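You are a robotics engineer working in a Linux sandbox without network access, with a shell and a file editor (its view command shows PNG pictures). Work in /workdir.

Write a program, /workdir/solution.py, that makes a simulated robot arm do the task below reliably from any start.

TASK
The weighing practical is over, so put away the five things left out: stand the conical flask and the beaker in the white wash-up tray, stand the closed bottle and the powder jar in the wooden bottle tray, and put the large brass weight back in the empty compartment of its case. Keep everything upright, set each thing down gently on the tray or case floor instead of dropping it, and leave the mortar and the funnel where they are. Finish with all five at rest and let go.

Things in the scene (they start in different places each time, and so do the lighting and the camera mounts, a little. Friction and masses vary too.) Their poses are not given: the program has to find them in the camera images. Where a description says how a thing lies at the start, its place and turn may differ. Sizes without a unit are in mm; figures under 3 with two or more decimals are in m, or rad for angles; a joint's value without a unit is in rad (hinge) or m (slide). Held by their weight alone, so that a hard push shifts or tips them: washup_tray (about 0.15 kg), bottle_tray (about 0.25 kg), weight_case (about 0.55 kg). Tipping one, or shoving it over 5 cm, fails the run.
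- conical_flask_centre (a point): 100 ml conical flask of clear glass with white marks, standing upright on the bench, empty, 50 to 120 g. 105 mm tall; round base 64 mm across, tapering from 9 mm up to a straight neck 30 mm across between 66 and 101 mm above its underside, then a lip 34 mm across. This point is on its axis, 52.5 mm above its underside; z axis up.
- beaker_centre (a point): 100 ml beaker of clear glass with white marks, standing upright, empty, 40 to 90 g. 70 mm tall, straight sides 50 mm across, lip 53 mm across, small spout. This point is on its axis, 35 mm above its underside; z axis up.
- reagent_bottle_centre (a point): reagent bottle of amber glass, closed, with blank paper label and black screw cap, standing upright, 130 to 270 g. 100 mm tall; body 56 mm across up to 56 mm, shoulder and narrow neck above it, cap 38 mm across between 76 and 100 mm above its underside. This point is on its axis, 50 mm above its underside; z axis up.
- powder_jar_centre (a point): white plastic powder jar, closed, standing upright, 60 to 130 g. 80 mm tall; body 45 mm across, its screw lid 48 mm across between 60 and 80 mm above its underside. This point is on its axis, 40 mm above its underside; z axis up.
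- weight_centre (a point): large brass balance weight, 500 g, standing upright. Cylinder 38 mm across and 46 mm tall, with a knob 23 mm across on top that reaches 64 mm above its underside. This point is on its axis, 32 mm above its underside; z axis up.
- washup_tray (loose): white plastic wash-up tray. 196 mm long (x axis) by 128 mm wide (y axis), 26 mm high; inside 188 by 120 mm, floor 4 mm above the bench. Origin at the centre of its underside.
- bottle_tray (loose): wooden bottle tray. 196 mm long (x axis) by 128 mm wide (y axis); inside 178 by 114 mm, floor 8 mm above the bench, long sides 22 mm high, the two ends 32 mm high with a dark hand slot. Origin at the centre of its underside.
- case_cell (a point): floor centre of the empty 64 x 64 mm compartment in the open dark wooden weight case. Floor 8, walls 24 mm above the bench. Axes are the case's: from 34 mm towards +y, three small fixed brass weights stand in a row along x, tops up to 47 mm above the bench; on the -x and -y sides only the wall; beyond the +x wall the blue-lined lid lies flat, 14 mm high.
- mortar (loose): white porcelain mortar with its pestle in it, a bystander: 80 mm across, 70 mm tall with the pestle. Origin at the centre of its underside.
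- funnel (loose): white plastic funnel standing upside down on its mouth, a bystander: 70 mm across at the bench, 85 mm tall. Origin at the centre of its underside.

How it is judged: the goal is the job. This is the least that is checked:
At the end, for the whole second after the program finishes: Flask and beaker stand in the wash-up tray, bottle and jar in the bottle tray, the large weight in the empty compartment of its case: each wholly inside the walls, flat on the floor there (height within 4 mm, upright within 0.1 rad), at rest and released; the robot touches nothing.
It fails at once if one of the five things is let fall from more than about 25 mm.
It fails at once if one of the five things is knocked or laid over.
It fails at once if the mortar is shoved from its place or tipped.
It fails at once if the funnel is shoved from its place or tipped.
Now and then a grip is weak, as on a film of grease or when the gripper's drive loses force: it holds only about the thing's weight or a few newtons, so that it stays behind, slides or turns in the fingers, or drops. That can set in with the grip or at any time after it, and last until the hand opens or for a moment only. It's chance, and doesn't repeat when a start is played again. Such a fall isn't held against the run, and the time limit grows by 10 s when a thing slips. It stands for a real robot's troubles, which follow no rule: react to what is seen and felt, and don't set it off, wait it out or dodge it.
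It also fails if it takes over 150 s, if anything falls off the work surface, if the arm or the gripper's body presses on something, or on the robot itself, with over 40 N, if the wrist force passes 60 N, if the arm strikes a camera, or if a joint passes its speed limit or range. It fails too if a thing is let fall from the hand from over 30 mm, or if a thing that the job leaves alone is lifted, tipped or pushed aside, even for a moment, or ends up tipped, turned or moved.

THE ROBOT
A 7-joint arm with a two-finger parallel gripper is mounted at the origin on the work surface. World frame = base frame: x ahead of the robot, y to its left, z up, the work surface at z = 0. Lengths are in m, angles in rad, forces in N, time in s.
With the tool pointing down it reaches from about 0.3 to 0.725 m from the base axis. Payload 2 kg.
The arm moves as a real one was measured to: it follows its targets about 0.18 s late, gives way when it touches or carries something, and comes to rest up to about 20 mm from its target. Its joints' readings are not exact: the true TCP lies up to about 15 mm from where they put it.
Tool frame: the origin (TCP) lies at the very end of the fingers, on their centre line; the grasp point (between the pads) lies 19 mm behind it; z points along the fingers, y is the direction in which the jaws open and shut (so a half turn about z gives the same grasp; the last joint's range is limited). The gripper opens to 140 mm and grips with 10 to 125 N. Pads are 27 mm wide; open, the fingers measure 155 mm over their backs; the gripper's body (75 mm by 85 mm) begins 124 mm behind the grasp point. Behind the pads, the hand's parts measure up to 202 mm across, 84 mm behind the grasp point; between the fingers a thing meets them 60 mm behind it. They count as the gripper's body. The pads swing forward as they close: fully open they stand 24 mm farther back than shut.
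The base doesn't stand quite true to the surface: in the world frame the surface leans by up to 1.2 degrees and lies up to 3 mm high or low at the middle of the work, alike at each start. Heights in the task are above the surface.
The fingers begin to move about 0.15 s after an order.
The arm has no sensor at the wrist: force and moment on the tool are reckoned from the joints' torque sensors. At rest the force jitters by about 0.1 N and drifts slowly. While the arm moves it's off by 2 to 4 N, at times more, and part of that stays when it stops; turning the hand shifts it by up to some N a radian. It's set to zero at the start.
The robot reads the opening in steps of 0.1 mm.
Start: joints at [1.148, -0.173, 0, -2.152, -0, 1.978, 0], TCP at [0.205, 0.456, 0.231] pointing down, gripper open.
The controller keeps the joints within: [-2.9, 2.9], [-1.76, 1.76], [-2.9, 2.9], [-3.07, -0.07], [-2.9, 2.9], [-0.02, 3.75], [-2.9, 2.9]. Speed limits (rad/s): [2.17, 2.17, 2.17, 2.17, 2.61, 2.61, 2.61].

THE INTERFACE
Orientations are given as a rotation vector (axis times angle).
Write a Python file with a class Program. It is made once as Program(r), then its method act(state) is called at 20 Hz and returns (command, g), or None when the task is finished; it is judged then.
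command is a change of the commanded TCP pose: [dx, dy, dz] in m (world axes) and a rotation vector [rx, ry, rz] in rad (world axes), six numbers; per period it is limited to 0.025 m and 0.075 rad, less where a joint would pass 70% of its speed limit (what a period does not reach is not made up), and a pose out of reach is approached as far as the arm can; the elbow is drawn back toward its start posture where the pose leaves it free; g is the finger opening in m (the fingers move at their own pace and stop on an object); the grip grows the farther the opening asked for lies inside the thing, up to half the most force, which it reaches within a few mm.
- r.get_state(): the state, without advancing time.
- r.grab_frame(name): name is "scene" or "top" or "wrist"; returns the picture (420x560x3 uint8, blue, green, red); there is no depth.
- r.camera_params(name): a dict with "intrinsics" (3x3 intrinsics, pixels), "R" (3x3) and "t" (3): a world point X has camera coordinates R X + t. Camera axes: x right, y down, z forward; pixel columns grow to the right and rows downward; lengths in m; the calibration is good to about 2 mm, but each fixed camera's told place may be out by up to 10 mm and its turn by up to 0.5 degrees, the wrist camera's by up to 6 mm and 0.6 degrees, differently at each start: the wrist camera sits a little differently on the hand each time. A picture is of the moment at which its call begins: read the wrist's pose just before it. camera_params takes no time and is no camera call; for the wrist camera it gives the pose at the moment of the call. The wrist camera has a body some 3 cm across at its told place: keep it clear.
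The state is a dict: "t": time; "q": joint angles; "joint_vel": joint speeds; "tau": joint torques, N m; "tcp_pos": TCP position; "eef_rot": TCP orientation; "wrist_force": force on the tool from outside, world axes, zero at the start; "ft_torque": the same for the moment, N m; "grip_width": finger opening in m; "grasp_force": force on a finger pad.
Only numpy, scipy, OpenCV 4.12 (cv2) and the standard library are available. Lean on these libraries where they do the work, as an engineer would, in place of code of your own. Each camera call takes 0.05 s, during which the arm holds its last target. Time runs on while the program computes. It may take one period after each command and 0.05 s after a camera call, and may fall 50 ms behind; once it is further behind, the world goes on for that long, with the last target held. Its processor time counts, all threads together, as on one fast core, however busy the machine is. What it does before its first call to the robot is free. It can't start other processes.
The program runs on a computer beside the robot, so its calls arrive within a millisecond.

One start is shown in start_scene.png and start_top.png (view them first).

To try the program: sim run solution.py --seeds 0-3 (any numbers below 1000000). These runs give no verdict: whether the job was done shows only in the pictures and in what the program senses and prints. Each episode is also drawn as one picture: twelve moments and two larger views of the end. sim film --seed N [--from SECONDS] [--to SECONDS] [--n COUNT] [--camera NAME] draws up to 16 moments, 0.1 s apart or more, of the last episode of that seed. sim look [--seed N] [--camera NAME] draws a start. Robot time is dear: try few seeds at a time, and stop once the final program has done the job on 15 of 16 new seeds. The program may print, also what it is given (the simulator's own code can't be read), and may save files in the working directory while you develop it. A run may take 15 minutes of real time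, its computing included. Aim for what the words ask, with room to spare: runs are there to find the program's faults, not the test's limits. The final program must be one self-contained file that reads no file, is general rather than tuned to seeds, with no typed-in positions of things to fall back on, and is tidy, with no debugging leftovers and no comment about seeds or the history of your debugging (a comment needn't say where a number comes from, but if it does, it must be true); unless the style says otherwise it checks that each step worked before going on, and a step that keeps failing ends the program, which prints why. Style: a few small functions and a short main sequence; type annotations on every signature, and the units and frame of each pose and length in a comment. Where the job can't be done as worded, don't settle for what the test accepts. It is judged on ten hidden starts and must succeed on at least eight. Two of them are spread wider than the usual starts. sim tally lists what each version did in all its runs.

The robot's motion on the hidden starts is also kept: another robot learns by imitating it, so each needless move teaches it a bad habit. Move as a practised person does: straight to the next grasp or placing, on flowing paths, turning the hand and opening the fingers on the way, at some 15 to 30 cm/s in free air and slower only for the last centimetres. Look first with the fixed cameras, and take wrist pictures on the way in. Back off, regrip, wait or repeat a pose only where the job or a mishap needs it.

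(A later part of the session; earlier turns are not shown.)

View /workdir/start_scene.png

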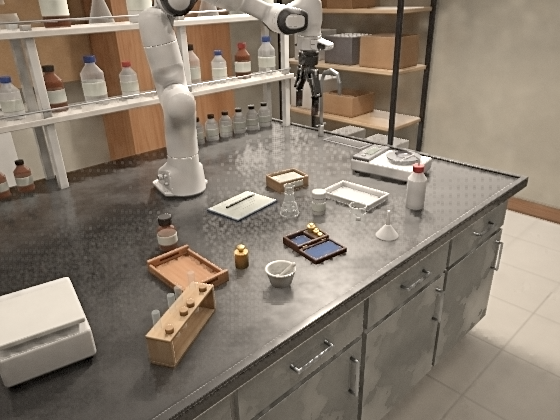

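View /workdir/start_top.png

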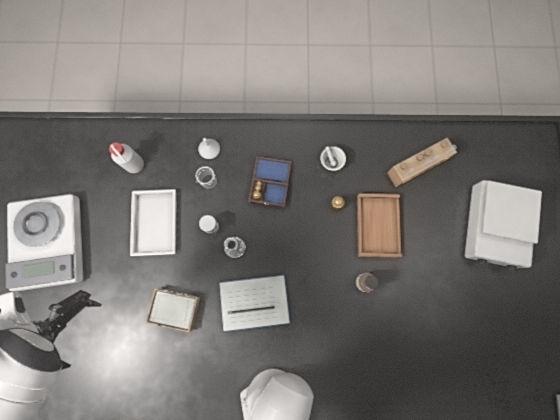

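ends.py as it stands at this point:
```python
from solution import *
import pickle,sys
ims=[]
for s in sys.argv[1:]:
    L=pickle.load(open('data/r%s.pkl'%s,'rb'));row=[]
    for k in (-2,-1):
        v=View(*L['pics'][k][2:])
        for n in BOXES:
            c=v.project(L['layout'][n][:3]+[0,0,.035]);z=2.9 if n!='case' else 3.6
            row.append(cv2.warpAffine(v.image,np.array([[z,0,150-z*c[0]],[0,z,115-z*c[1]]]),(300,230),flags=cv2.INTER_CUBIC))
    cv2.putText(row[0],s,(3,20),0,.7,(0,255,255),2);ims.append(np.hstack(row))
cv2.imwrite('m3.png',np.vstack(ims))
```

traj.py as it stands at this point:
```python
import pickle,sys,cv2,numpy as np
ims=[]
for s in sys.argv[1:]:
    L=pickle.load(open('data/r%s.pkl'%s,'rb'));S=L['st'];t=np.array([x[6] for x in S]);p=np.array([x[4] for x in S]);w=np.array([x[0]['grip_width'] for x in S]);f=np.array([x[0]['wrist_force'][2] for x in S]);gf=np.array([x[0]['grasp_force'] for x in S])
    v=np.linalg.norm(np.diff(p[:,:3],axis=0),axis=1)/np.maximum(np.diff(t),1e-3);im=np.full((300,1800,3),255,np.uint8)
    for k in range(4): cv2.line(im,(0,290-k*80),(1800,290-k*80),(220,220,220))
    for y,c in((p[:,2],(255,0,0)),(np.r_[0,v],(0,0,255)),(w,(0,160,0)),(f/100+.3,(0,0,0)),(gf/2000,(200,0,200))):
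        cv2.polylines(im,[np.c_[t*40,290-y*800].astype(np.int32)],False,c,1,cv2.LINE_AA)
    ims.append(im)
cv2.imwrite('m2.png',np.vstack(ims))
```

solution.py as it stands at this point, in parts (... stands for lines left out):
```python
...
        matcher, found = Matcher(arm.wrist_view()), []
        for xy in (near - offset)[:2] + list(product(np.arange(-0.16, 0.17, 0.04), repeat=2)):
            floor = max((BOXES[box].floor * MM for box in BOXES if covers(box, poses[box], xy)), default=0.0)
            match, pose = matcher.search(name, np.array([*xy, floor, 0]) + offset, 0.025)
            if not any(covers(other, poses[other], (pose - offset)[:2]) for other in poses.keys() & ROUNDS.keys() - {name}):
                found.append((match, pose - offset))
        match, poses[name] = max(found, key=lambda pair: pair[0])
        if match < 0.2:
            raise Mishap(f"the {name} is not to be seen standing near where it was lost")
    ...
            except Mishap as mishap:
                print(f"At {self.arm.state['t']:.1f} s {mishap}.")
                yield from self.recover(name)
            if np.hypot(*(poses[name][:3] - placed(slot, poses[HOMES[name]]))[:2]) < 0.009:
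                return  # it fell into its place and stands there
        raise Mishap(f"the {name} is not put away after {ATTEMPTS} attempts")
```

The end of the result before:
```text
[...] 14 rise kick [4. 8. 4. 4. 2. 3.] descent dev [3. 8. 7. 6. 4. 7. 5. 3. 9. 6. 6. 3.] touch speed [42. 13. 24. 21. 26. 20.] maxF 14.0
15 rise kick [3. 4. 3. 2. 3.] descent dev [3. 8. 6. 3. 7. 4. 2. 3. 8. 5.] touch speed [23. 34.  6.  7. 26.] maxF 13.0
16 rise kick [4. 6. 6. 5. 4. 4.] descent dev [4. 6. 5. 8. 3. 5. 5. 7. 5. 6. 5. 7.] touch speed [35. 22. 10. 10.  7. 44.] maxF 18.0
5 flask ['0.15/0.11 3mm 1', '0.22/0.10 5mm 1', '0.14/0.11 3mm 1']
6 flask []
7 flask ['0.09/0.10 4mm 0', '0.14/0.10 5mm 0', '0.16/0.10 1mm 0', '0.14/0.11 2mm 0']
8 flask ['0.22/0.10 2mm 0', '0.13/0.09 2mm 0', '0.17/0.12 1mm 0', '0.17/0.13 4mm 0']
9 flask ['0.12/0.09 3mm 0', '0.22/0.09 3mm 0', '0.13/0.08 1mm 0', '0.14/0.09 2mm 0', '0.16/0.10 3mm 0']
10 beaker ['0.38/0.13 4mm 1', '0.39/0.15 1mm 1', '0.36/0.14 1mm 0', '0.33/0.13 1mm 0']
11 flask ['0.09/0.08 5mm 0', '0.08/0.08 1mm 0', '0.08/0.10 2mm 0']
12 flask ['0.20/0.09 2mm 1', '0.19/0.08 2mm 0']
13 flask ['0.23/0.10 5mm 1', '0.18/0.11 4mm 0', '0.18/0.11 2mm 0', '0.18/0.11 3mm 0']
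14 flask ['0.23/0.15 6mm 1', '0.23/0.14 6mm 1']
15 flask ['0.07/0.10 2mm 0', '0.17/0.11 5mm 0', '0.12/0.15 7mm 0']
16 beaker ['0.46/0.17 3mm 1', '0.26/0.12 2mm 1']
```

```bash
cd /workdir; python3 - <<'E'
s=open('part2.py').read()
s=s.replace('''            match, pose = matcher.search(name, np.array([*xy, floor, 0]) + offset, 0.025)
''','''            match, pose = matcher.search(name, np.array([*xy, floor, 0]) + offset, 0.025)
            if ROUNDS[name].rings and covers("washup_tray", poses["washup_tray"], (pose - offset)[:2]):
                match += 0.1  # glass is faint on white
''').replace("[:2]) < 0.009:","[:2]) < 0.013:")
open('part2.py','w').write(s)
E
cat > inj_tail.py <<'E'

_I={'on':False,'done':set(),'job':None}
_PLAN={'jar':'lift','beaker':'lift','flask':'land','weight':'lift','bottle':'land'}
_ji=Job.__init__
def _j(s,*a): _ji(s,*a);_I['job']=s
Job.__init__=_j
class _R:
    def __init__(s,r): s.r=r;s.grab_frame=r.grab_frame;s.camera_params=r.camera_params
    def get_state(s):
        st=dict(s.r.get_state())
        if _I['on']:
            g=_I['g'];st['grasp_force']=60.;st['grip_width']=g.width-(.01 if _I['on']=='land' or st['tcp_pos'][2]>g.origin[2]+.038 else 0)
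        return st
_pi=Program.__init__
Program.__init__=lambda s,r:_pi(s,_R(r))
_a3=Program.act
def _a4(s,st):
    o=_a3(s,st);j=_I['job']
    if o is None or j is None: return o
    g=j.grip
    if g is None: _I['on']=False
    elif g.name not in _I['done']:
        far=np.hypot(*(j.arm.pose-g.origin)[:2])>.08
        if (_PLAN[g.name]=='lift') or (far and j.arm.pose[2]<g.origin[2]+.024): _I['on']=_PLAN[g.name];_I['g']=g;_I['done'].add(g.name)
    return (o[0],ROUNDS[g.name].grip_width*MM+.012) if _I['on'] else o
Program.act=_a4
E
cat part1.py part2.py > solution.py; cat solution.py dbg_tail.py inj_tail.py > inj.py; for s in 17 18; do sim run inj.py --seeds $s; mv data/run_*.pkl data/r$s.pkl; done; python3 ends.py 17 18; python3 traj.py 17 18
```

View /workdir/m3.png

```text
seed 17: stopped at 52.11 s: the program stopped with an error, or used up its computing time (52.11 s, 1.11 s of it while the program computed)
  peaks (forces smoothed over 0.04 s; joint_speed as a share of its limit): {'wrist_N': 8.63, 'joint_speed': 0.43}
  printed:
    Traceback (most recent call last):
      File "/workdir/inj.py", line 1108, in _a4
        o=_a3(s,st);j=_I['job']
      File "/workdir/inj.py", line 1081, in _a2
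        _pk.dump(_L,open('/workdir/data/run_%d.pkl'%_tm.time_ns(),'wb'))
        ~~~~~~~~^^^^^^^^^^^^^^^^^^^^^^^^^^^^^^^^^^^^^^^^^^^^^^^^^^^^^^^^
    OSError: [Errno 27] File too large
    4.50 jar yaw 0.64 held [ -0.1   0.  -46.6] w 45.4 off [ 19.5 -13.5   8.8] err [ 0.6 -0.7  3.4  0.2]
    At 5.2 s the jar slipped from the fingers.
    6.35 found [397.2 204.8   0.    0. ] [409.2 172.2  96.6 645.5]
    9.00 jar yaw 0.63 held [ -0.    0.  -47.4] w 45.4 off [ 17.1 -12.1   8.1] err [ 0.5 -0.6  4.2  0.7]
    13.40      touch [ 1.8 -0.5 -2.4  0.5] yaw 0.50 minforce 62
    16.65 bottle yaw -0.03 held [ -0.2  -0.  -76.2] w 34.9 off [ 17.7 -18.8   2.2] err [0.2 1.8 4.2 2.3]
    At 19.7 s the bottle slipped from the fingers.
    21.10 found [ 490.1 -335.7    8.     0. ] [ 506.  -351.8  100.6   13.6]
    23.80 flask yaw 0.03 held [  1.3  -0.  -73.4] w 28.9 off [ 16.2 -18.5   2.3] err [-1.3  2.   4.1  2.1]
    At 27.6 s the flask slipped from the fingers.
    29.10 found [484.4 385.9   4.    0. ] [509.3 380.6  96.6  78.9]
    31.91 weight yaw 0.41 held [  2.6  -0.  -28.4] w 34.1 off [ 19.5 -13.8   8.7] err [-2.7 -0.2  4.4 -0.4]
    At 32.6 s the weight slipped from the fingers.
    33.86 found [541.4 226.5   0.    0. ] [563.1 193.1  77.  491.6]
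    36.51 weight yaw 0.70 held [  0.3  -0.  -28.4] w 34.2 off [ 16.5 -12.8   7.5] err [-0.7  0.5  4.4  1.7]
    39.71      touch [ 0.6 -0.4 -2.8 -0.3] yaw 1.20 minforce 64
    42.91 beaker yaw 0.03 held [  2.6   0.  -36.8] w 48.3 off [ 16.9 -16.2   4.2] err [-2.6 -0.9  3.2  3.2]
    At 43.6 s the beaker slipped from the fingers.
    44.86 found [502.2  23.   -0.    0. ] [530.1  22.4  85.7  39.8]
    47.51 beaker yaw 0.05 held [  0.2   0.  -37.8] w 48.2 off [ 17.8 -14.9   4.5] err [-0.2 -0.9  4.1 -0.4]
    51.11      touch [4.2 1.7 3.6 3.2] yaw 0.16 minforce 62
    mount [-1.9  0.8 -5.1  6.4]
seed 17 drawn, picture: /workdir/pics/film_44_17.png
1 run
seed 18: stopped at 66.37 s: the program stopped with an error, or used up its computing time (66.37 s, 1.12 s of it while the program computed)
  peaks (forces smoothed over 0.04 s; joint_speed as a share of its limit): {'wrist_N': 8.58, 'joint_speed': 0.44}
  printed:
    Traceback (most recent call last):
      File "/workdir/inj.py", line 1108, in _a4
        o=_a3(s,st);j=_I['job']
      File "/workdir/inj.py", line 1081, in _a2
        _pk.dump(_L,open('/workdir/data/run_%d.pkl'%_tm.time_ns(),'wb'))
        ~~~~~~~~^^^^^^^^^^^^^^^^^^^^^^^^^^^^^^^^^^^^^^^^^^^^^^^^^^^^^^^^
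    OSError: [Errno 27] File too large
    5.27 jar yaw 0.60 held [  0.6   0.  -46.7] w 45.5 off [  6.6 -11.3   3.7] err [-0.1 -0.9  3.6  0.3]
    At 5.9 s the jar slipped from the fingers.
    7.12 found [439.3  -9.3   0.    0. ] [446.6 -30.4  96.4 606.5]
    9.77 jar yaw 0.58 held [  0.4   0.  -47.2] w 45.6 off [ 5.5 -8.7  2.1] err [ 0.2 -1.   4.  -2.8]
    13.82      touch [ 0.8  0.4 -9.3 -1.3] yaw 0.51 minforce 62
    17.02 weight yaw 1.32 held [ -0.5  -0.  -28.4] w 34.2 off [  4.1 -15.8   3.6] err [0.  0.5 4.4 1.1]
    At 17.7 s the weight slipped from the fingers.
    18.97 found [ 480.  -163.9    0.     0. ] [ 497.6 -161.6   76.  1350.1]
    21.57 weight yaw 1.47 held [ -0.5   0.  -28.4] w 34.2 off [  3.  -14.8   3.6] err [ 0.1  0.5  4.4 -2. ]
    25.17      touch [ 0.1 -1.3 -0.6  2.2] yaw 1.46 minforce 64
    28.62 beaker yaw 0.10 held [  2.4  -0.  -36.9] w 48.5 off [ 8.6 -7.7  4.6] err [-2.4 -0.2  3.2  0.4]
    At 29.2 s the beaker slipped from the fingers.
    30.47 found [507.3 128.2  -0.    0. ] [519.  124.   79.8  97.2]
    33.07 beaker yaw 0.10 held [  0.4  -0.  -37.7] w 48.5 off [ 6.9 -7.2  4.4] err [-0.4  0.4  4.1  2.6]
    36.87      touch [1.6 1.7 3.4 2.4] yaw 0.02 minforce 62
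    39.82 bottle yaw 0.01 held [  1.2   0.  -75.1] w 35.0 off [10.  -6.1  5.7] err [-1.2 -2.2  3.1 -0.4]
    At 43.3 s the bottle slipped from the fingers.
    44.67 found [ 575.8 -270.8    8.     0. ] [ 575.7 -292.9  102.     5.7]
    47.62 flask yaw 0.07 held [  0.4  -0.  -72.4] w 29.6 off [ 10.4 -14.5  -3.3] err [-0.5  1.5  3.1  1. ]
    At 47.9 s the grip on the flask went weak.
    48.87 flask yaw 0.07 held [ -0.5  -0.  -71.3] w 29.0 off [  8.6 -13.9  -1.8] err [-0.9  0.5  0.4  0.3]
    At 53.1 s the flask slipped from the fingers.
    54.57 found [351.3 491.7   4.    0. ] [388.2 450.1  92.  128.8]
    At 58.8 s the wrist camera does not find the flask.
    59.92 found [354.  426.6   4.    0. ] [361.6 486.9  10.3   0. ]
    62.67 flask yaw 0.28 held [  1.    0.  -73.8] w 29.2 off [31.5 15.4  5.9] err [-0.8 -0.8  4.6 -1. ]
    65.37      touch [ 0.7  0.8 -0.7  5.8] yaw 0.28 minforce 63
    mount [ 4.3 -0.6 -5.9  2.1]
seed 18 drawn, picture: /workdir/pics/film_45_18.png
1 run
Traceback (most recent call last):
  File "/workdir/ends.py", line 5, in <module>
    L=pickle.load(open('data/r%s.pkl'%s,'rb'));row=[]
_pickle.UnpicklingError: pickle data was truncated
Traceback (most recent call last):
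  File "/workdir/traj.py", line 4, in <module>
    L=pickle.load(open('data/r%s.pkl'%s,'rb'));S=L['st'];t=np.array([x[6] for x in S]);p=np.array([x[4] for x in S]);w=np.array([x[0]['grip_width'] for x in S]);f=np.array([x[0]['wrist_force'][2] for x in S]);gf=np.array([x[0]['grasp_force'] for x in S])
_pickle.UnpicklingError: pickle data was truncated
```

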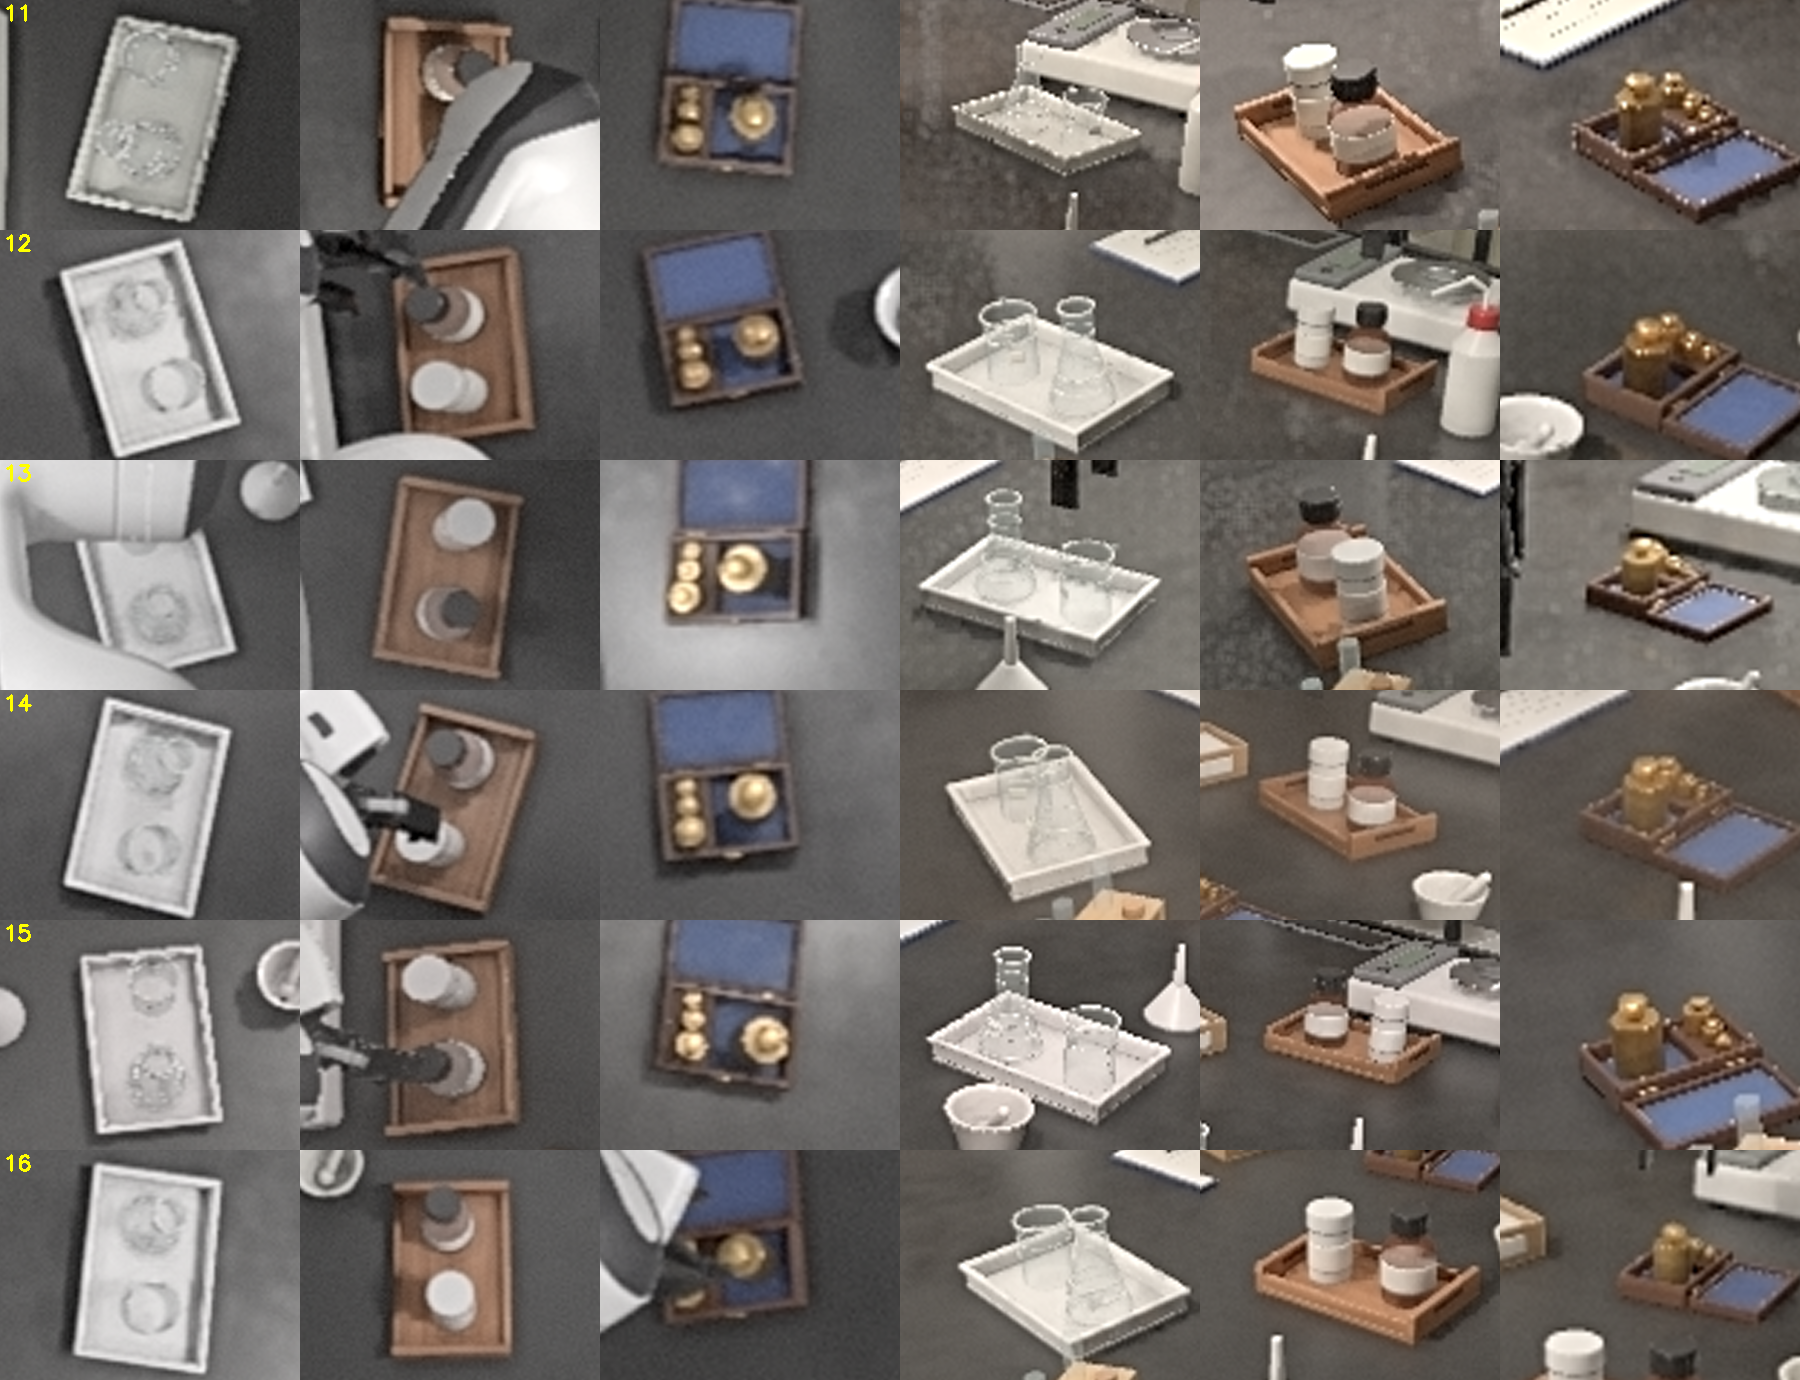

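View /workdir/pics/film_45_18.png

```bash
cd /workdir; rm data/r17.pkl data/r18.pkl; cat solution.py
```

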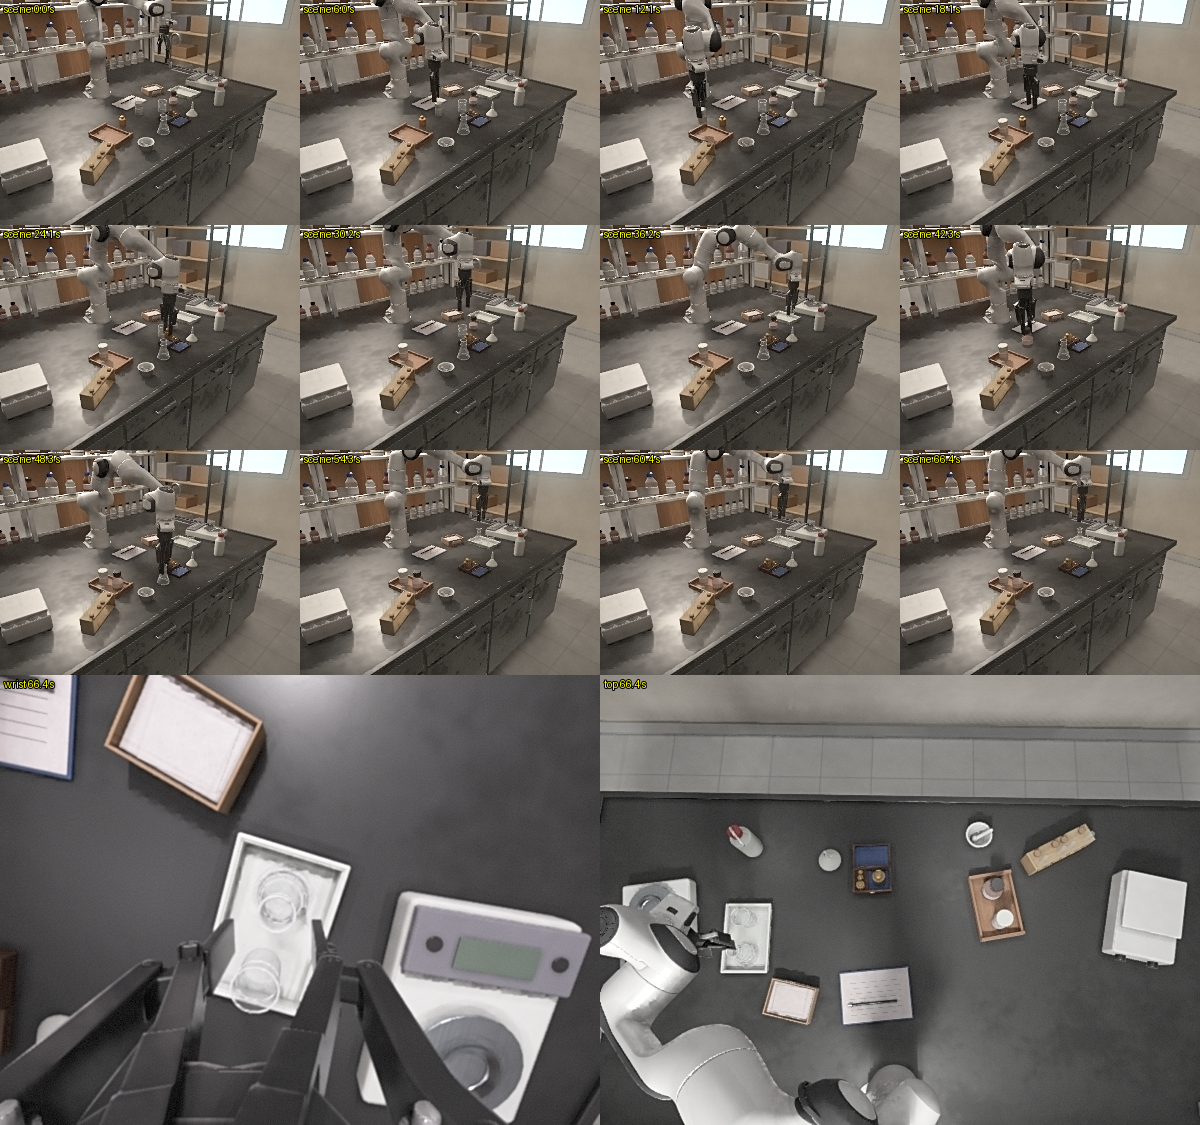

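```text
"""Put the five things of a weighing practical away in their trays and case.

Units: m, rad, s and N, except in the shape tables, which are in mm.
A pose is [x, y, z, yaw]: of a thing's underside centre, or of the TCP pointing down. Frames:
  map   the world as the top camera sees it; the layout is kept and paths are planned in it
  arm   the world as the joint readings give it; the wrist camera measures in it
  tool  origin at the TCP, z along the fingers, y along the jaws' travel
"""
from collections.abc import Callable, Generator
from contextlib import suppress
from dataclasses import dataclass, field
from functools import cache
from itertools import combinations, permutations, product
from typing import Any

import cv2
import numpy as np
from scipy.optimize import linear_sum_assignment
from scipy.spatial.distance import cdist
from scipy.spatial.transform import Rotation

Array = np.ndarray
MM = 1e-3
cv2.setNumThreads(1)


# ---------------------------------------------------------------- shapes (mm, own frame)

@dataclass(frozen=True)
class Round:
    """An upright solid of revolution."""
    parts: tuple                # stacked cones (lower radius, lower z, upper radius, upper z)
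    rings: tuple = ()           # glass only: bright circles (radius, z)
    colour: str = ""
    patches: tuple = ()         # circles that show this colour (radius, z)
    grip_width: float = 0.0     # diameter between the pads
    grip_height: float = 0.0    # fingertips above the underside

    @property
    def radius(self) -> float:  # m
        return max(max(p[0], p[2]) for p in self.parts) * MM

    @property
    def height(self) -> float:  # m
        return self.parts[-1][3] * MM


@dataclass(frozen=True)
class Box:
    """An open container."""
    walls: tuple                # rectangles (x0, x1, y0, y1, top z along x, top z along y, foot z, side):
                                # side is +1 for outer faces, -1 for inner; foot z is None where it shows badly
    colour: str                 # of the walls
    floor: float                # above the bench
    half_length: float          # of the free floor, along x
    lining: tuple = ()          # blue rectangles (x0, x1, y0, y1)
    posts: tuple = ()           # what stands in it for good (x, y, radius, top z)


ROUNDS = {
    "flask": Round(((32, 0, 32, 9), (32, 9, 15, 66), (15, 66, 17, 105)),
                   rings=((16.5, 104), (16.5, 104), (15, 79), (23.3, 36), (27.5, 22), (31.3, 2)), grip_width=34, grip_height=70),
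    "beaker": Round(((25, 0, 26.5, 70),), rings=((26.4, 70), (26.4, 70), (25.2, 47)), grip_width=53, grip_height=36),
    "bottle": Round(((28, 6, 28, 50), (18.5, 76, 18.5, 100)), colour="amber", patches=((24, 60),), grip_width=38, grip_height=73),
    "jar": Round(((22.5, 0, 22.5, 60), (24, 60, 24, 80)), colour="white", patches=((18, 80), (7, 80)),
                 grip_width=48, grip_height=45),
    "weight": Round(((19, 0, 18.6, 46), (11.5, 56, 11.5, 61)), colour="brass", patches=((15, 46), (5, 64)),
                    grip_width=38, grip_height=25),
    "mortar": Round(((26, 0, 40, 42), (8, 42, 8, 70)), colour="white", patches=((36, 42),)),
    "funnel": Round(((35, 0, 5, 45), (4, 45, 4, 85)), colour="white", patches=((28, 10), (14, 30))),
}
BOXES = {
    "washup_tray": Box(((-102.7, 102.7, -68.7, 68.7, 26, 26, None, 1),), "white", floor=4, half_length=94),
    "bottle_tray": Box(((-98, 98, -64, 64, 22, 32, None, 1),), "wood", floor=8, half_length=89),
    "case": Box(((-38.4, 38.4, -38.4, 78.4, 24, 24, None, 1), (-32, 32, -32, 72, 24, 24, 8, -1),
                 (40, 117, -38.4, 78.4, 14, 14, None, 1), (46, 110, -32, 72, 14, 14, 5, -1)), "wood", floor=8,
                half_length=32, lining=((-32, 32, -32, 32), (46, 110, -32, 72)),
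                posts=((-17, 52, 18, 47), (6, 52, 18, 47), (22, 52, 18, 47))),
}
HOMES = {"flask": "washup_tray", "beaker": "washup_tray", "bottle": "bottle_tray", "jar": "bottle_tray", "weight": "case"}


@dataclass
class Edges:
    """Points along the edges of a shape that one camera sees (m)."""
    points: Array       # n x 3
    tangents: Array     # n x 3
    bright: Array       # n, True on a thin bright line, False on a step of colour


def turn(yaw: float) -> Array:
    c, s = np.cos(yaw), np.sin(yaw)
    return np.array([[c, -s, 0], [s, c, 0], [0, 0, 1.0]])


def placed(points: Array, pose: Array) -> Array:
    """Points of a thing's own frame in the frame of its pose."""
    return points @ turn(pose[3]).T + pose[:3]


def circle(radius: float, z: float, count: int) -> Array:
    angle = np.arange(count) * 2 * np.pi / count
    return np.column_stack([radius * np.cos(angle), radius * np.sin(angle), np.full(count, z)])


def line(a: tuple, b: tuple, spacing: float) -> tuple[Array, Array]:
    """Evenly spread points between a and b, and the direction at each."""
    step = np.subtract(b, a, dtype=float)
    count = max(1, round(np.linalg.norm(step) / spacing))
    return a + np.outer((np.arange(count) + 0.5) / count, step), np.tile(step / np.linalg.norm(step), (count, 1))


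def ring(radius: float, z: float) -> tuple[Array, Array]:
    points = circle(radius, z, max(8, round(radius * 1.3)))
    return points, points[:, [1, 0, 2]] * [-1, 1, 0] / radius


def round_edges(shape: Round, eye: Array) -> Edges:
    """Rims and flanks seen from eye (mm, own frame)."""
    pieces = [ring(*circ) for circ in shape.rings]
    bright_count = sum(len(p) for p, _ in pieces)
    for r0, z0, r1, z1 in shape.parts:
        if not shape.rings:
            pieces += [ring(r0, z0), ring(r1, z1)]
        cosine = (r0 + (r1 - r0) / (z1 - z0) * (eye[2] - z0)) / max(np.hypot(*eye[:2]), 1.0)
        if abs(cosine) < 0.9:
            for angle in np.arctan2(eye[1], eye[0]) + np.arccos(cosine) * np.array([-1, 1]):
                c, s = np.cos(angle), np.sin(angle)
                pieces.append(line((r0 * c, r0 * s, z0), (r1 * c, r1 * s, z1), 12))
    points, tangents = map(np.vstack, zip(*pieces))
    seen = np.ones(len(points), bool)
    for r0, z0, r1, z1 in () if shape.rings else shape.parts:
        for share in (0.0, 0.1, 0.5, 1.0):
            radius, z = r0 + share * (r1 - r0), z0 + share * (z1 - z0)
            along = (z - points[:, 2:]) / (eye[2] - points[:, 2:])
            crossing = points[:, :2] + along * (eye[:2] - points[:, :2])
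            seen &= (along[:, 0] < 0) | (np.hypot(*crossing.T) > radius - 0.3)
    return Edges(points[seen] * MM, tangents[seen], (np.arange(len(points)) < bright_count)[seen])


def faces(walls: tuple) -> list[tuple]:
    """Each face of the walls: its two ends (x, y), top z, foot z and the direction it looks in."""
    return [(a, b, top, foot, side * np.array(normal))
            for x0, x1, y0, y1, top_x, top_y, foot, side in walls
            for a, b, top, normal in (((x0, y0), (x1, y0), top_x, (0, -1)), ((x0, y1), (x1, y1), top_x, (0, 1)),
                                      ((x0, y0), (x0, y1), top_y, (-1, 0)), ((x1, y0), (x1, y1), top_y, (1, 0)))]


def box_edges(shape: Box, eye: Array) -> Edges:
    """Wall tops, and the feet of the faces turned toward eye (mm, own frame)."""
    pieces = [line((*a, z), (*b, z), 9) for a, b, top, foot, normal in faces(shape.walls)
              for z in ((top, foot) if foot is not None and (eye[:2] - a) @ normal > 0 else (top,))]
    points, tangents = map(np.vstack, zip(*pieces))
    return Edges(points * MM, tangents, np.zeros(len(points), bool))


def edges_of(name: str, pose: Array, eye: Array) -> Edges:
    """Visible edges in the thing's own frame; pose and eye share a frame."""
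    local_eye = (eye - pose[:3]) @ turn(pose[3]) / MM
    return round_edges(ROUNDS[name], local_eye) if name in ROUNDS else box_edges(BOXES[name], local_eye)


@cache
def colour_spots(name: str) -> tuple[str, Array, Array]:
    """A thing's colour, points to test for it (m, own frame), and +1 where it should show, -1 where not."""
    if name in ROUNDS:
        points = np.reshape([circle(*circ, 12) for circ in ROUNDS[name].patches], (-1, 3))
        return ROUNDS[name].colour, points * MM, np.ones(len(points))
    outer = tuple(wall for wall in BOXES[name].walls if wall[-1] > 0)
    spots = [(*(xy - 3 * sign * normal), z, sign) for a, b, z, _, normal in faces(outer)
             for xy in line(a, b, 12)[0] for sign in (1, -1)]
    return BOXES[name].colour, np.array(spots)[:, :3] * MM, 3 * np.array(spots)[:, 3]


# ---------------------------------------------------------------- pictures

@dataclass
class View:
    """A picture with its camera: a point X has camera coordinates R X + t."""
    image: Array
    K: Array
    R: Array
    t: Array
    hidden: Array = field(default_factory=lambda: np.zeros((420, 560), np.uint8))

    @property
    def eye(self) -> Array:
        return -self.R.T @ self.t

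    def project(self, points: Array) -> Array:
        """Pixel (column, row) of each point."""
        rays = (points @ self.R.T + self.t) @ self.K.T
        return rays[..., :2] / np.maximum(rays[..., 2:], 0.01)

    def at_height(self, pixel: Array, z: float) -> Array:
        """The point at height z that shows at this pixel."""
        ray = self.R.T @ np.linalg.solve(self.K, [*pixel, 1.0])
        return self.eye + ray * (z - self.eye[2]) / ray[2]

    def trace(self, edges: Edges, pose: Array) -> tuple[Array, Array]:
        """Pixels and unit normals of a posed thing's edges."""
        pixels = self.project(placed(edges.points, pose))
        along = self.project(placed(edges.points + MM * edges.tangents, pose)) - pixels
        return pixels, along[:, ::-1] * [1, -1] / (np.linalg.norm(along, axis=1, keepdims=True) + 1e-9)

    def around(self, pixels: Array, margin: int) -> "View":
        """The part of the picture that holds these pixels."""
        size = np.array(self.image.shape[1::-1])
        low = np.clip(pixels.min(axis=0) - margin, 0, size - 16).astype(int)
        high = np.clip(pixels.max(axis=0) + margin, low + 16, size).astype(int)
        K = self.K - np.outer([*low, 0], [0, 0, 1])
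        window = np.s_[low[1]:high[1], low[0]:high[0]]
        return View(self.image[window], K, self.R, self.t, self.hidden[window])

    def shows(self, pixels: Array) -> Array:
        """Which pixels lie inside the picture and clear of the hand."""
        return sample(1 - self.hidden, pixels[None])[0] > 0


def sample(image: Array, pixels: Array) -> Array:
    return cv2.remap(image, pixels.astype(np.float32), None, cv2.INTER_LINEAR)


def channels(image: Array) -> Array:
    """Brightness and two colour differences, lightly smoothed."""
    mix = np.array([[0.33, 0.33, 0.33], [-0.8, 0.0, 0.8], [-0.5, 1.0, -0.5]], np.float32)
    return cv2.GaussianBlur(cv2.transform(image.astype(np.float32), mix), (0, 0), 0.7)


def edge_fields(image: Array) -> tuple[Array, Array]:
    """For colour steps and for bright lines: strength (0 to 1) times exp(2i * angle of the normal)."""
    planes = channels(image)
    gx, gy = (cv2.Sobel(planes, cv2.CV_32F, *order, scale=1 / 8) for order in ((1, 0), (0, 1)))
    step = np.einsum("ijk->ij", (gx + 1j * gy) ** 2)
    size = np.sqrt(np.abs(step)) + 1e-6
    xx, yy, xy = (cv2.Sobel(planes[..., 0], cv2.CV_32F, *order, scale=1 / 4) for order in ((2, 0), (0, 2), (1, 1)))
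    bend = yy - xx - 2j * xy
    crest = np.clip(np.minimum(np.abs(bend), -(xx + yy)), 0, None)
    return step / size / (size + 6), bend / (np.abs(bend) + 1e-6) * crest / (crest + 8)


def colour_maps(image: Array) -> dict[str, Array]:
    """How well each pixel fits each named colour, 0 to 1."""
    b, g, r = cv2.split(cv2.GaussianBlur(image.astype(np.float32), (0, 0), 0.7))
    grey = (b + g + r) / 3 + 1
    red, yellow = (r - g) / grey, (g - b) / grey
    fits = {"white": np.minimum((grey - 105) / 40, (0.2 - abs(r - b) / grey) / 0.08),
            "brass": np.minimum((yellow - 0.13) / 0.07, (yellow - red + 0.03) / 0.05),
            "wood": np.minimum((red - 0.12) / 0.1, (r - g - 10) / 16),
            "amber": np.minimum((red - 0.025) / 0.03, (0.12 - yellow) / 0.04),
            "blue": ((b - r) / grey - 0.12) / 0.15}
    return {name: np.clip(fit, 0, 1) for name, fit in fits.items()}


def shifted_mean(image: Array, pixels: Array, factors: Array, reach: int) -> Array:
    """Mean of factors * image[pixels + shift], for every shift up to reach pixels."""
    size = 2 * reach + 1
    corners = np.rint(pixels).astype(int) - reach
    inside = ((corners >= 0) & (corners + size <= image.shape[::-1])).all(axis=1)
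    windows = np.lib.stride_tricks.sliding_window_view(image, (size, size))
    return np.tensordot(factors[inside].astype(image.dtype), windows[corners[inside, 1], corners[inside, 0]], 1).real / len(pixels)


class Matcher:
    """Scores a thing's shape against one picture at many places at once."""
    BORDER = 60  # pixels of padding

    def __init__(self, view: View) -> None:
        self.view = view
        clear = 1 - view.hidden
        self.steps, self.lines = (np.pad(f * clear, self.BORDER) for f in edge_fields(view.image))
        self.colours = {name: np.pad(c * clear, self.BORDER) for name, c in colour_maps(view.image).items()}

    def scores(self, name: str, pose: Array, reach: int) -> Array:
        """Match (up to about 1) for every shift of the posed thing by up to reach pixels."""
        edges = edges_of(name, pose, self.view.eye)
        pixels, normals = self.view.trace(edges, pose)
        factors = (normals[:, 0] - 1j * normals[:, 1]) ** 2
        total = shifted_mean(self.steps, pixels + self.BORDER, factors * ~edges.bright, reach)
        if edges.bright.any():
            total += shifted_mean(self.lines, pixels + self.BORDER, factors * edges.bright, reach)
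        colour, spots, signs = colour_spots(name)
        if colour:
            pixels = self.view.project(placed(spots, pose)) + self.BORDER
            total += 0.5 * shifted_mean(self.colours[colour], pixels, signs, reach) - 0.35 * (name in ROUNDS)
        return total

    def search(self, name: str, pose: Array, radius: float) -> tuple[float, Array]:
        """Best match, and its pose, within about radius of a pose."""
        middle = pose[:3] + [0, 0, ROUNDS[name].height * 0.7 if name in ROUNDS else 0.02]
        reach = int(min(radius * self.view.K[0, 0] / np.linalg.norm(middle - self.view.eye) + 1, self.BORDER - 10))
        _, best, _, spot = cv2.minMaxLoc(self.scores(name, pose, reach))
        found = self.view.at_height(self.view.project(middle) + spot - reach, middle[2])
        return best, pose + [*(found - middle), 0]


def edge_offsets(planes: Array, pixels: Array, normals: Array, bright: Array, reach: float) -> tuple[Array, Array]:
    """Distance along each normal to the likeliest edge (pixels), and that edge's strength (0 to 1)."""
    steps = np.arange(-reach - 1.5, reach + 1.6, 0.25)
    profile = sample(planes, pixels[:, None] + steps[:, None] * normals[:, None])
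    slope = np.linalg.norm(profile[:, 8:-4] - profile[:, 4:-8], axis=2)
    crest = profile[:, 6:-6, 0] - np.maximum(profile[:, :-12, 0], profile[:, 12:, 0])
< truncated lines 303-761 >
...s(rise))
                 for rise, twist in product((0, -1, 1), twists)]
        (match, start), _ = max(tries, key=lambda tried: tried[0][0] - tried[1])
        agrees = np.linalg.norm((start - self.pose - (start[2] - self.pose[2]) * ray)[:2]) < 0.006
        cov = self.cov + np.diag([0.001, 0.001, 0.0012, 0.004]) ** 2 + np.diag([0.01, 0.01, 0.005, 0.02]) ** 2 * (not agrees)
        pose, cov, found = fit_edges(view, edges_of(self.name, start, view.eye), start, self.pose, cov)
        if found < 0.35 or match < 0.1:
            return False
        self.pose, self.cov, self.agreeing = pose, cov, self.agreeing + 1 if agrees else 1
        return True


def grasp_pose(track: Track, yaw: float) -> Array:
    """The hand's pose (arm frame) for gripping a tracked thing."""
    shape = ROUNDS[track.name]
    return np.array([*track.pose[:2], track.pose[2] + shape.grip_height * MM - swing(shape.grip_width * MM), yaw])


@dataclass
class Pilot:
    """Takes wrist pictures of a tracked thing on the way in and bends the path by what they show."""
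    arm: Arm
    track: Track
    aim: Callable[[], Array]    # the hand's final pose (arm frame) for the track's present pose
    last_look: float            # height above that pose (m) at which looking ends
    load: Array | None = None   # points of the held thing (hand's own frame)
    next_look: float = 0.0

    def steer(self) -> None:
        arm, before = self.arm, self.aim()
        due = arm.now >= self.next_look and arm.pose[2] > before[2] + self.last_look
        if due and self.track.in_sight(arm.wrist_view(self.load, shoot=False)):
            if self.track.update(arm.wrist_view(self.load)):
                arm.add(stroke(self.aim() - before, 0.1, 0.2))
            self.next_look = arm.now + (0.09 if self.track.agreeing < 2 else 0.19)

    def approach(self, arrival: float, *chores: Callable[[], None]) -> Steps:
        """Fly on until the thing is found and the time has come to go down."""
        arm, self.next_look = self.arm, arrival - 0.8
        if not (yield from arm.until(lambda: arm.now >= arrival and self.track.agreeing >= 2,
                                     arm.time_left + 1.5, self.steer, *chores)):
            raise Mishap(f"the wrist camera does not find the {self.track.name}")


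@dataclass
class Grip:
    """A thing in the hand."""
    name: str
    width: float        # the opening on gripping
    offset: Array       # its underside from the TCP (m, hand's own frame)
    origin: Array       # the pose it was grasped in (arm frame)

    def holds(self, arm: Arm) -> bool:
        return arm.state["grip_width"] > self.width - 0.005


class Job:
    """Picks and places, with the arm frame's offset from the map learnt along the way."""

    def __init__(self, arm: Arm, layout: Layout) -> None:
        self.arm, self.layout = arm, layout
        self.fixes: list[tuple[Array, Array]] = []  # (x, y; arm frame less map frame there)
        self.grip: Grip | None = None

    def offset(self, near: Array) -> Array:
        """Arm frame less map frame at a place or at each of several, from the closest things measured in both."""
        places, offsets = map(np.array, zip(*self.fixes or [(np.zeros(2), np.zeros(4))]))
        weights = 1 / (np.linalg.norm(near[..., None, :2] - places, axis=-1) + 0.02) ** 2
        return weights @ offsets / weights.sum(axis=-1, keepdims=True)

    def track(self, name: str) -> Track:
        pose = self.layout.poses[name]
        doubt = 0.003 + 0.012 * min((np.hypot(*(xy - pose[:2])) for xy, _ in self.fixes), default=0.6)
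        return Track(name, pose + self.offset(pose), np.diag([0.005 + doubt, 0.005 + doubt, doubt, 0.03]) ** 2)

    def learn(self, track: Track) -> None:
        pose = self.layout.poses[track.name]
        pose[3] = track.pose[3]
        self.fixes.append((pose[:2], track.pose - pose))

    def travel(self, hand: Array, hover: Array) -> tuple[float, float]:
        """Set off for a pose (arm frame); returns the times at which the crossing and the landing may begin."""
        obstacles = self.layout.obstacles(but=self.grip.name if self.grip else "")
        obstacles[:, [0, 1, 3]] += self.offset(obstacles)[:, :3]
        rise, cross, sink = plan_travel(hand, self.arm.goal, hover, obstacles)
        for move in (rise, cross, sink):
            self.arm.add(move, move.start)
        return cross.start, max(rise.end - 0.1, cross.end - 0.45, sink.end - sink.ramp)

    def choose_yaws(self, name: str, slot: Array) -> tuple[float, float]:
        """Yaws for the grasp and for the placing: room for the hand first, little turning second."""
        shape, poses = ROUNDS[name], self.layout.poses
        lift = [0, 0, shape.grip_height * MM]
        (picks, pick_costs), (places, place_costs) = (
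            yaw_costs(np.vstack(hand_parts(shape.grip_width * MM + 2 * margin)), spot + lift, self.layout, name)
            for spot, margin in ((poses[name][:3], JAW_MARGIN), (placed(slot, poses[HOMES[name]]), RELEASE_MARGIN)))
        costs = (pick_costs + 0.5 * abs(picks - self.arm.goal[3]))[:, None] + place_costs + 0.5 * abs(picks[:, None] - places)
        i, j = np.unravel_index(np.argmin(costs), costs.shape)
        return picks[i], places[j]

    def reach(self, track: Track, yaw: float) -> Steps:
        """Fly to a thing and come down around it."""
        arm, shape = self.arm, ROUNDS[track.name]
        opening, overlap = shape.grip_width * MM + 2 * JAW_MARGIN, shape.height - shape.grip_height * MM

        def shape_hand() -> None:
            if arm.now > crossing + 0.3:
                arm.opening = opening

        pilot = Pilot(arm, track, lambda: grasp_pose(track, yaw), last_look=overlap + 0.015)
        crossing, arrival = self.travel(np.vstack(hand_parts(opening) + hand_parts(arm.opening)), pilot.aim() + upward(overlap + 0.04))
        yield from pilot.approach(arrival, shape_hand)
        arm.opening = opening
        arm.add(stroke(pilot.aim() - arm.goal, LAND_SPEED, 0.4))
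        if not (yield from arm.until(lambda: self.around(track, 0.0045), arm.time_left + 1.5, pilot.steer, self.watch_force())):
            raise Mishap(f"the hand does not get down to the {track.name}")

    def around(self, track: Track, tolerance: float) -> bool:
        """Whether the fingers stand around a thing, ready to close."""
        error = self.arm.pose - grasp_pose(track, 0.0)
        return np.hypot(*error[:2]) < tolerance and error[2] < 0.006

    def pick(self, name: str, yaw: float) -> Steps:
        """Grip a thing from above; if the fingers are still around it, without backing off."""
        arm, track, width = self.arm, self.track(name), ROUNDS[name].grip_width * MM
        if not (self.around(track, 0.012) and track.update(arm.wrist_view()) and self.around(track, 0.007)):
            yield from self.reach(track, yaw)
        self.learn(track)
        arm.opening = width - 0.014
        firm = yield from arm.until(lambda: arm.state["grasp_force"] > FIRM_GRIP, 0.6)
        if abs(arm.state["grip_width"] - width) > 0.008:
            raise Mishap(f"the fingers did not close on the {name}")
        self.grip = Grip(name, arm.state["grip_width"], (track.pose - arm.pose)[:3] @ turn(arm.pose[3]) * [1, 0, 1], arm.pose)
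        if not firm:
            raise Mishap(f"the grip on the {name} is weak")

    def watch_force(self) -> Callable[[], None]:
        """A chore that stops the empty hand when it runs into something from above."""
        free = self.arm.state["wrist_force"][2]

        def check() -> None:
            if self.arm.state["wrist_force"][2] > free + 12:
                self.arm.halt(self.arm.pose)
                raise Mishap("the hand ran into something")
        return check

    def watch_grip(self) -> None:
        if not self.grip.holds(self.arm):
            raise Mishap(f"the {self.grip.name} slipped from the fingers")

    def watch_lift(self) -> None:
        """While the thing is still over its old place, a grip that fades is better taken anew."""
        near = np.hypot(*(self.arm.pose - self.grip.origin)[:2]) < 0.015
        if near and self.arm.state["grasp_force"] < FIRM_GRIP:
            raise Mishap(f"the grip on the {self.grip.name} went weak")

    def place(self, slot: Array, yaw: float) -> Steps:
        """Carry the held thing to its slot (container's frame), set it down and let go."""
        arm, grip = self.arm, self.grip
        track, load = self.track(HOMES[grip.name]), load_part(grip.name, grip.offset)
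        expected = track.pose[2]

        def seat() -> Array:
            return np.array([*(placed(slot, track.pose) - turn(yaw) @ grip.offset), yaw])

        _, arrival = self.travel(np.vstack([*hand_parts(grip.width), load]), seat() + upward(0.06))
        pilot = Pilot(arm, track, seat, last_look=0.045, load=load)
        yield from pilot.approach(arrival, self.watch_grip, self.watch_lift)
        try:
            yield from self.set_down(seat, 0.009 + 0.6 * abs(track.pose[2] - expected), pilot.steer)
        finally:
            self.learn(track)
        self.layout.poses[grip.name] = np.array([*(placed(grip.offset, arm.pose) - self.offset(arm.pose)[:3])[:2], slot[2], 0])

    def set_down(self, seat: Callable[[], Array], doubt: float, *chores: Callable[[], None]) -> Steps:
        """Lower the held thing until the floor pushes back, slowly within doubt (m) of seat(), and let go."""
        arm, grip, forces = self.arm, self.grip, []

        def landed() -> bool:
            forces.append(arm.state["wrist_force"][2])
            height = arm.pose[2] - seat()[2]
            pushed = len(forces) > 3 and forces[-1] - np.median(forces[-10:-2]) > (3 if height < doubt + 0.002 else 7)
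            return pushed or height < -doubt

        quick = max(0.0, (arm.goal - seat())[2] - doubt)
        arm.add(landing := stroke(upward(-quick), LAND_SPEED, 0.4))
        arm.add(stroke(seat() - upward(doubt + 0.004) - arm.goal, TOUCH_SPEED, 0.2), landing.duration - 0.3 if quick else 0)
        if not (yield from arm.until(landed, arm.time_left + 1.0, self.watch_grip, *chores)):
            raise Mishap(f"the {grip.name} does not get down")
        arm.halt(arm.pose)
        yield from self.let_go(grip.name)

    def let_go(self, name: str) -> Steps:
        arm, width = self.arm, ROUNDS[name].grip_width * MM
        self.grip, arm.opening = None, width + 2 * RELEASE_MARGIN
        if not (yield from arm.until(lambda: arm.state["grip_width"] > width + RELEASE_MARGIN / 2, 1.5)):
            raise Mishap("the fingers do not open")

    def put_back(self) -> Steps:
        """Stand the held thing where it was taken from."""
        arm, grip = self.arm, self.grip
        if np.linalg.norm((arm.pose - grip.origin)[:3]) < 0.008:
            arm.halt(grip.origin)
            settled = arm.now + 0.4
            yield from arm.until(lambda: arm.now > settled and arm.pose[2] < grip.origin[2] + 0.003, 1.0, self.watch_grip)
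            return (yield from self.let_go(grip.name))
        if np.hypot(*(arm.pose - grip.origin)[:2]) < 0.02:
            arm.halt(np.array([*grip.origin[:2], *arm.goal[2:]]))
        else:
            self.travel(np.vstack([*hand_parts(grip.width), load_part(grip.name, grip.offset)]), grip.origin + upward(0.04))
        yield from arm.until(lambda: arm.time_left < 0.25, 10, self.watch_grip)
        yield from self.set_down(lambda: grip.origin, 0.005)

    def find_again(self, name: str, near: Array) -> Steps:
        """Open, go up over the place where a thing was lost (arm frame), and look for it there."""
        arm, offset, poses = self.arm, self.offset(near), self.layout.poses
        arm.halt(np.array([*arm.goal[:2], max(arm.goal[2], arm.pose[2]), arm.goal[3]]))
        yield from self.let_go(name)
        arm.add(rise := stroke(upward(max(LOOKOUT_HEIGHT - arm.goal[2], 0)), RISE_SPEED, 0.35))
        arm.add(stroke((near - arm.goal) * [1, 1, 0, 0], TRAVEL_SPEED, 0.4), rise.duration - 0.4)
        yield from arm.until(lambda: arm.time_left <= 0, 5)
        matcher, found = Matcher(arm.wrist_view()), []
        for xy in (near - offset)[:2] + list(product(np.arange(-0.16, 0.17, 0.04), repeat=2)):
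            floor = max((BOXES[box].floor * MM for box in BOXES if covers(box, poses[box], xy)), default=0.0)
            match, pose = matcher.search(name, np.array([*xy, floor, 0]) + offset, 0.025)
            if ROUNDS[name].rings and covers("washup_tray", poses["washup_tray"], (pose - offset)[:2]):
                match += 0.1  # glass is faint on white
            if not any(covers(other, poses[other], (pose - offset)[:2]) for other in poses.keys() & ROUNDS.keys() - {name}):
                found.append((match, pose - offset))
        match, poses[name] = max(found, key=lambda pair: pair[0])
        if match < 0.2:
            raise Mishap(f"the {name} is not to be seen standing near where it was lost")

    def recover(self, name: str) -> Steps:
        """After a mishap: stop, leave the thing standing and know where it is."""
        arm = self.arm
        arm.halt(arm.wanted(arm.now))
        if self.grip and self.grip.holds(arm):
            with suppress(Mishap):
                return (yield from self.put_back())
            arm.halt(arm.wanted(arm.now))
        yield from self.find_again(name, arm.pose if self.grip else self.track(name).pose)

    def put_away(self, name: str, slot: Array) -> Steps:
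        """Bring one thing to its slot (container's frame), trying again after mishaps."""
        poses = self.layout.poses
        for _ in range(ATTEMPTS):
            try:
                pick_yaw, place_yaw = self.choose_yaws(name, slot)
                yield from self.pick(name, pick_yaw)
                return (yield from self.place(slot, place_yaw))
            except Mishap as mishap:
                print(f"At {self.arm.state['t']:.1f} s {mishap}.")
                yield from self.recover(name)
            if np.hypot(*(poses[name][:3] - placed(slot, poses[HOMES[name]]))[:2]) < 0.013:
                return  # it fell into its place and stands there
        raise Mishap(f"the {name} is not put away after {ATTEMPTS} attempts")


def main(robot: Any) -> Steps:
    arm = Arm(robot)
    tcp, tool = arm.tool_frame()
    arm.mount = mount_error(arm.picture("wrist"), tcp, tool)
    job = Job(arm, survey(arm.picture("top"), arm.picture("scene")))
    plan = plan_job(job.layout, arm.pose)
    yield from arm.tick()
    for name, slot in plan:
        yield from job.put_away(name, slot)
    arm.add(stroke(upward(0.1), RISE_SPEED, 0.3))
    yield from arm.until(lambda: arm.time_left <= 0, 3.0)


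class Program:
    def __init__(self, r: Any) -> None:
        self.steps = main(r)

    def act(self, state: dict[str, Any]) -> tuple[Array, float] | None:
        try:
            return next(self.steps, None)
        except Mishap as mishap:
            print(f"Stopped: {mishap}.")
            return None
```

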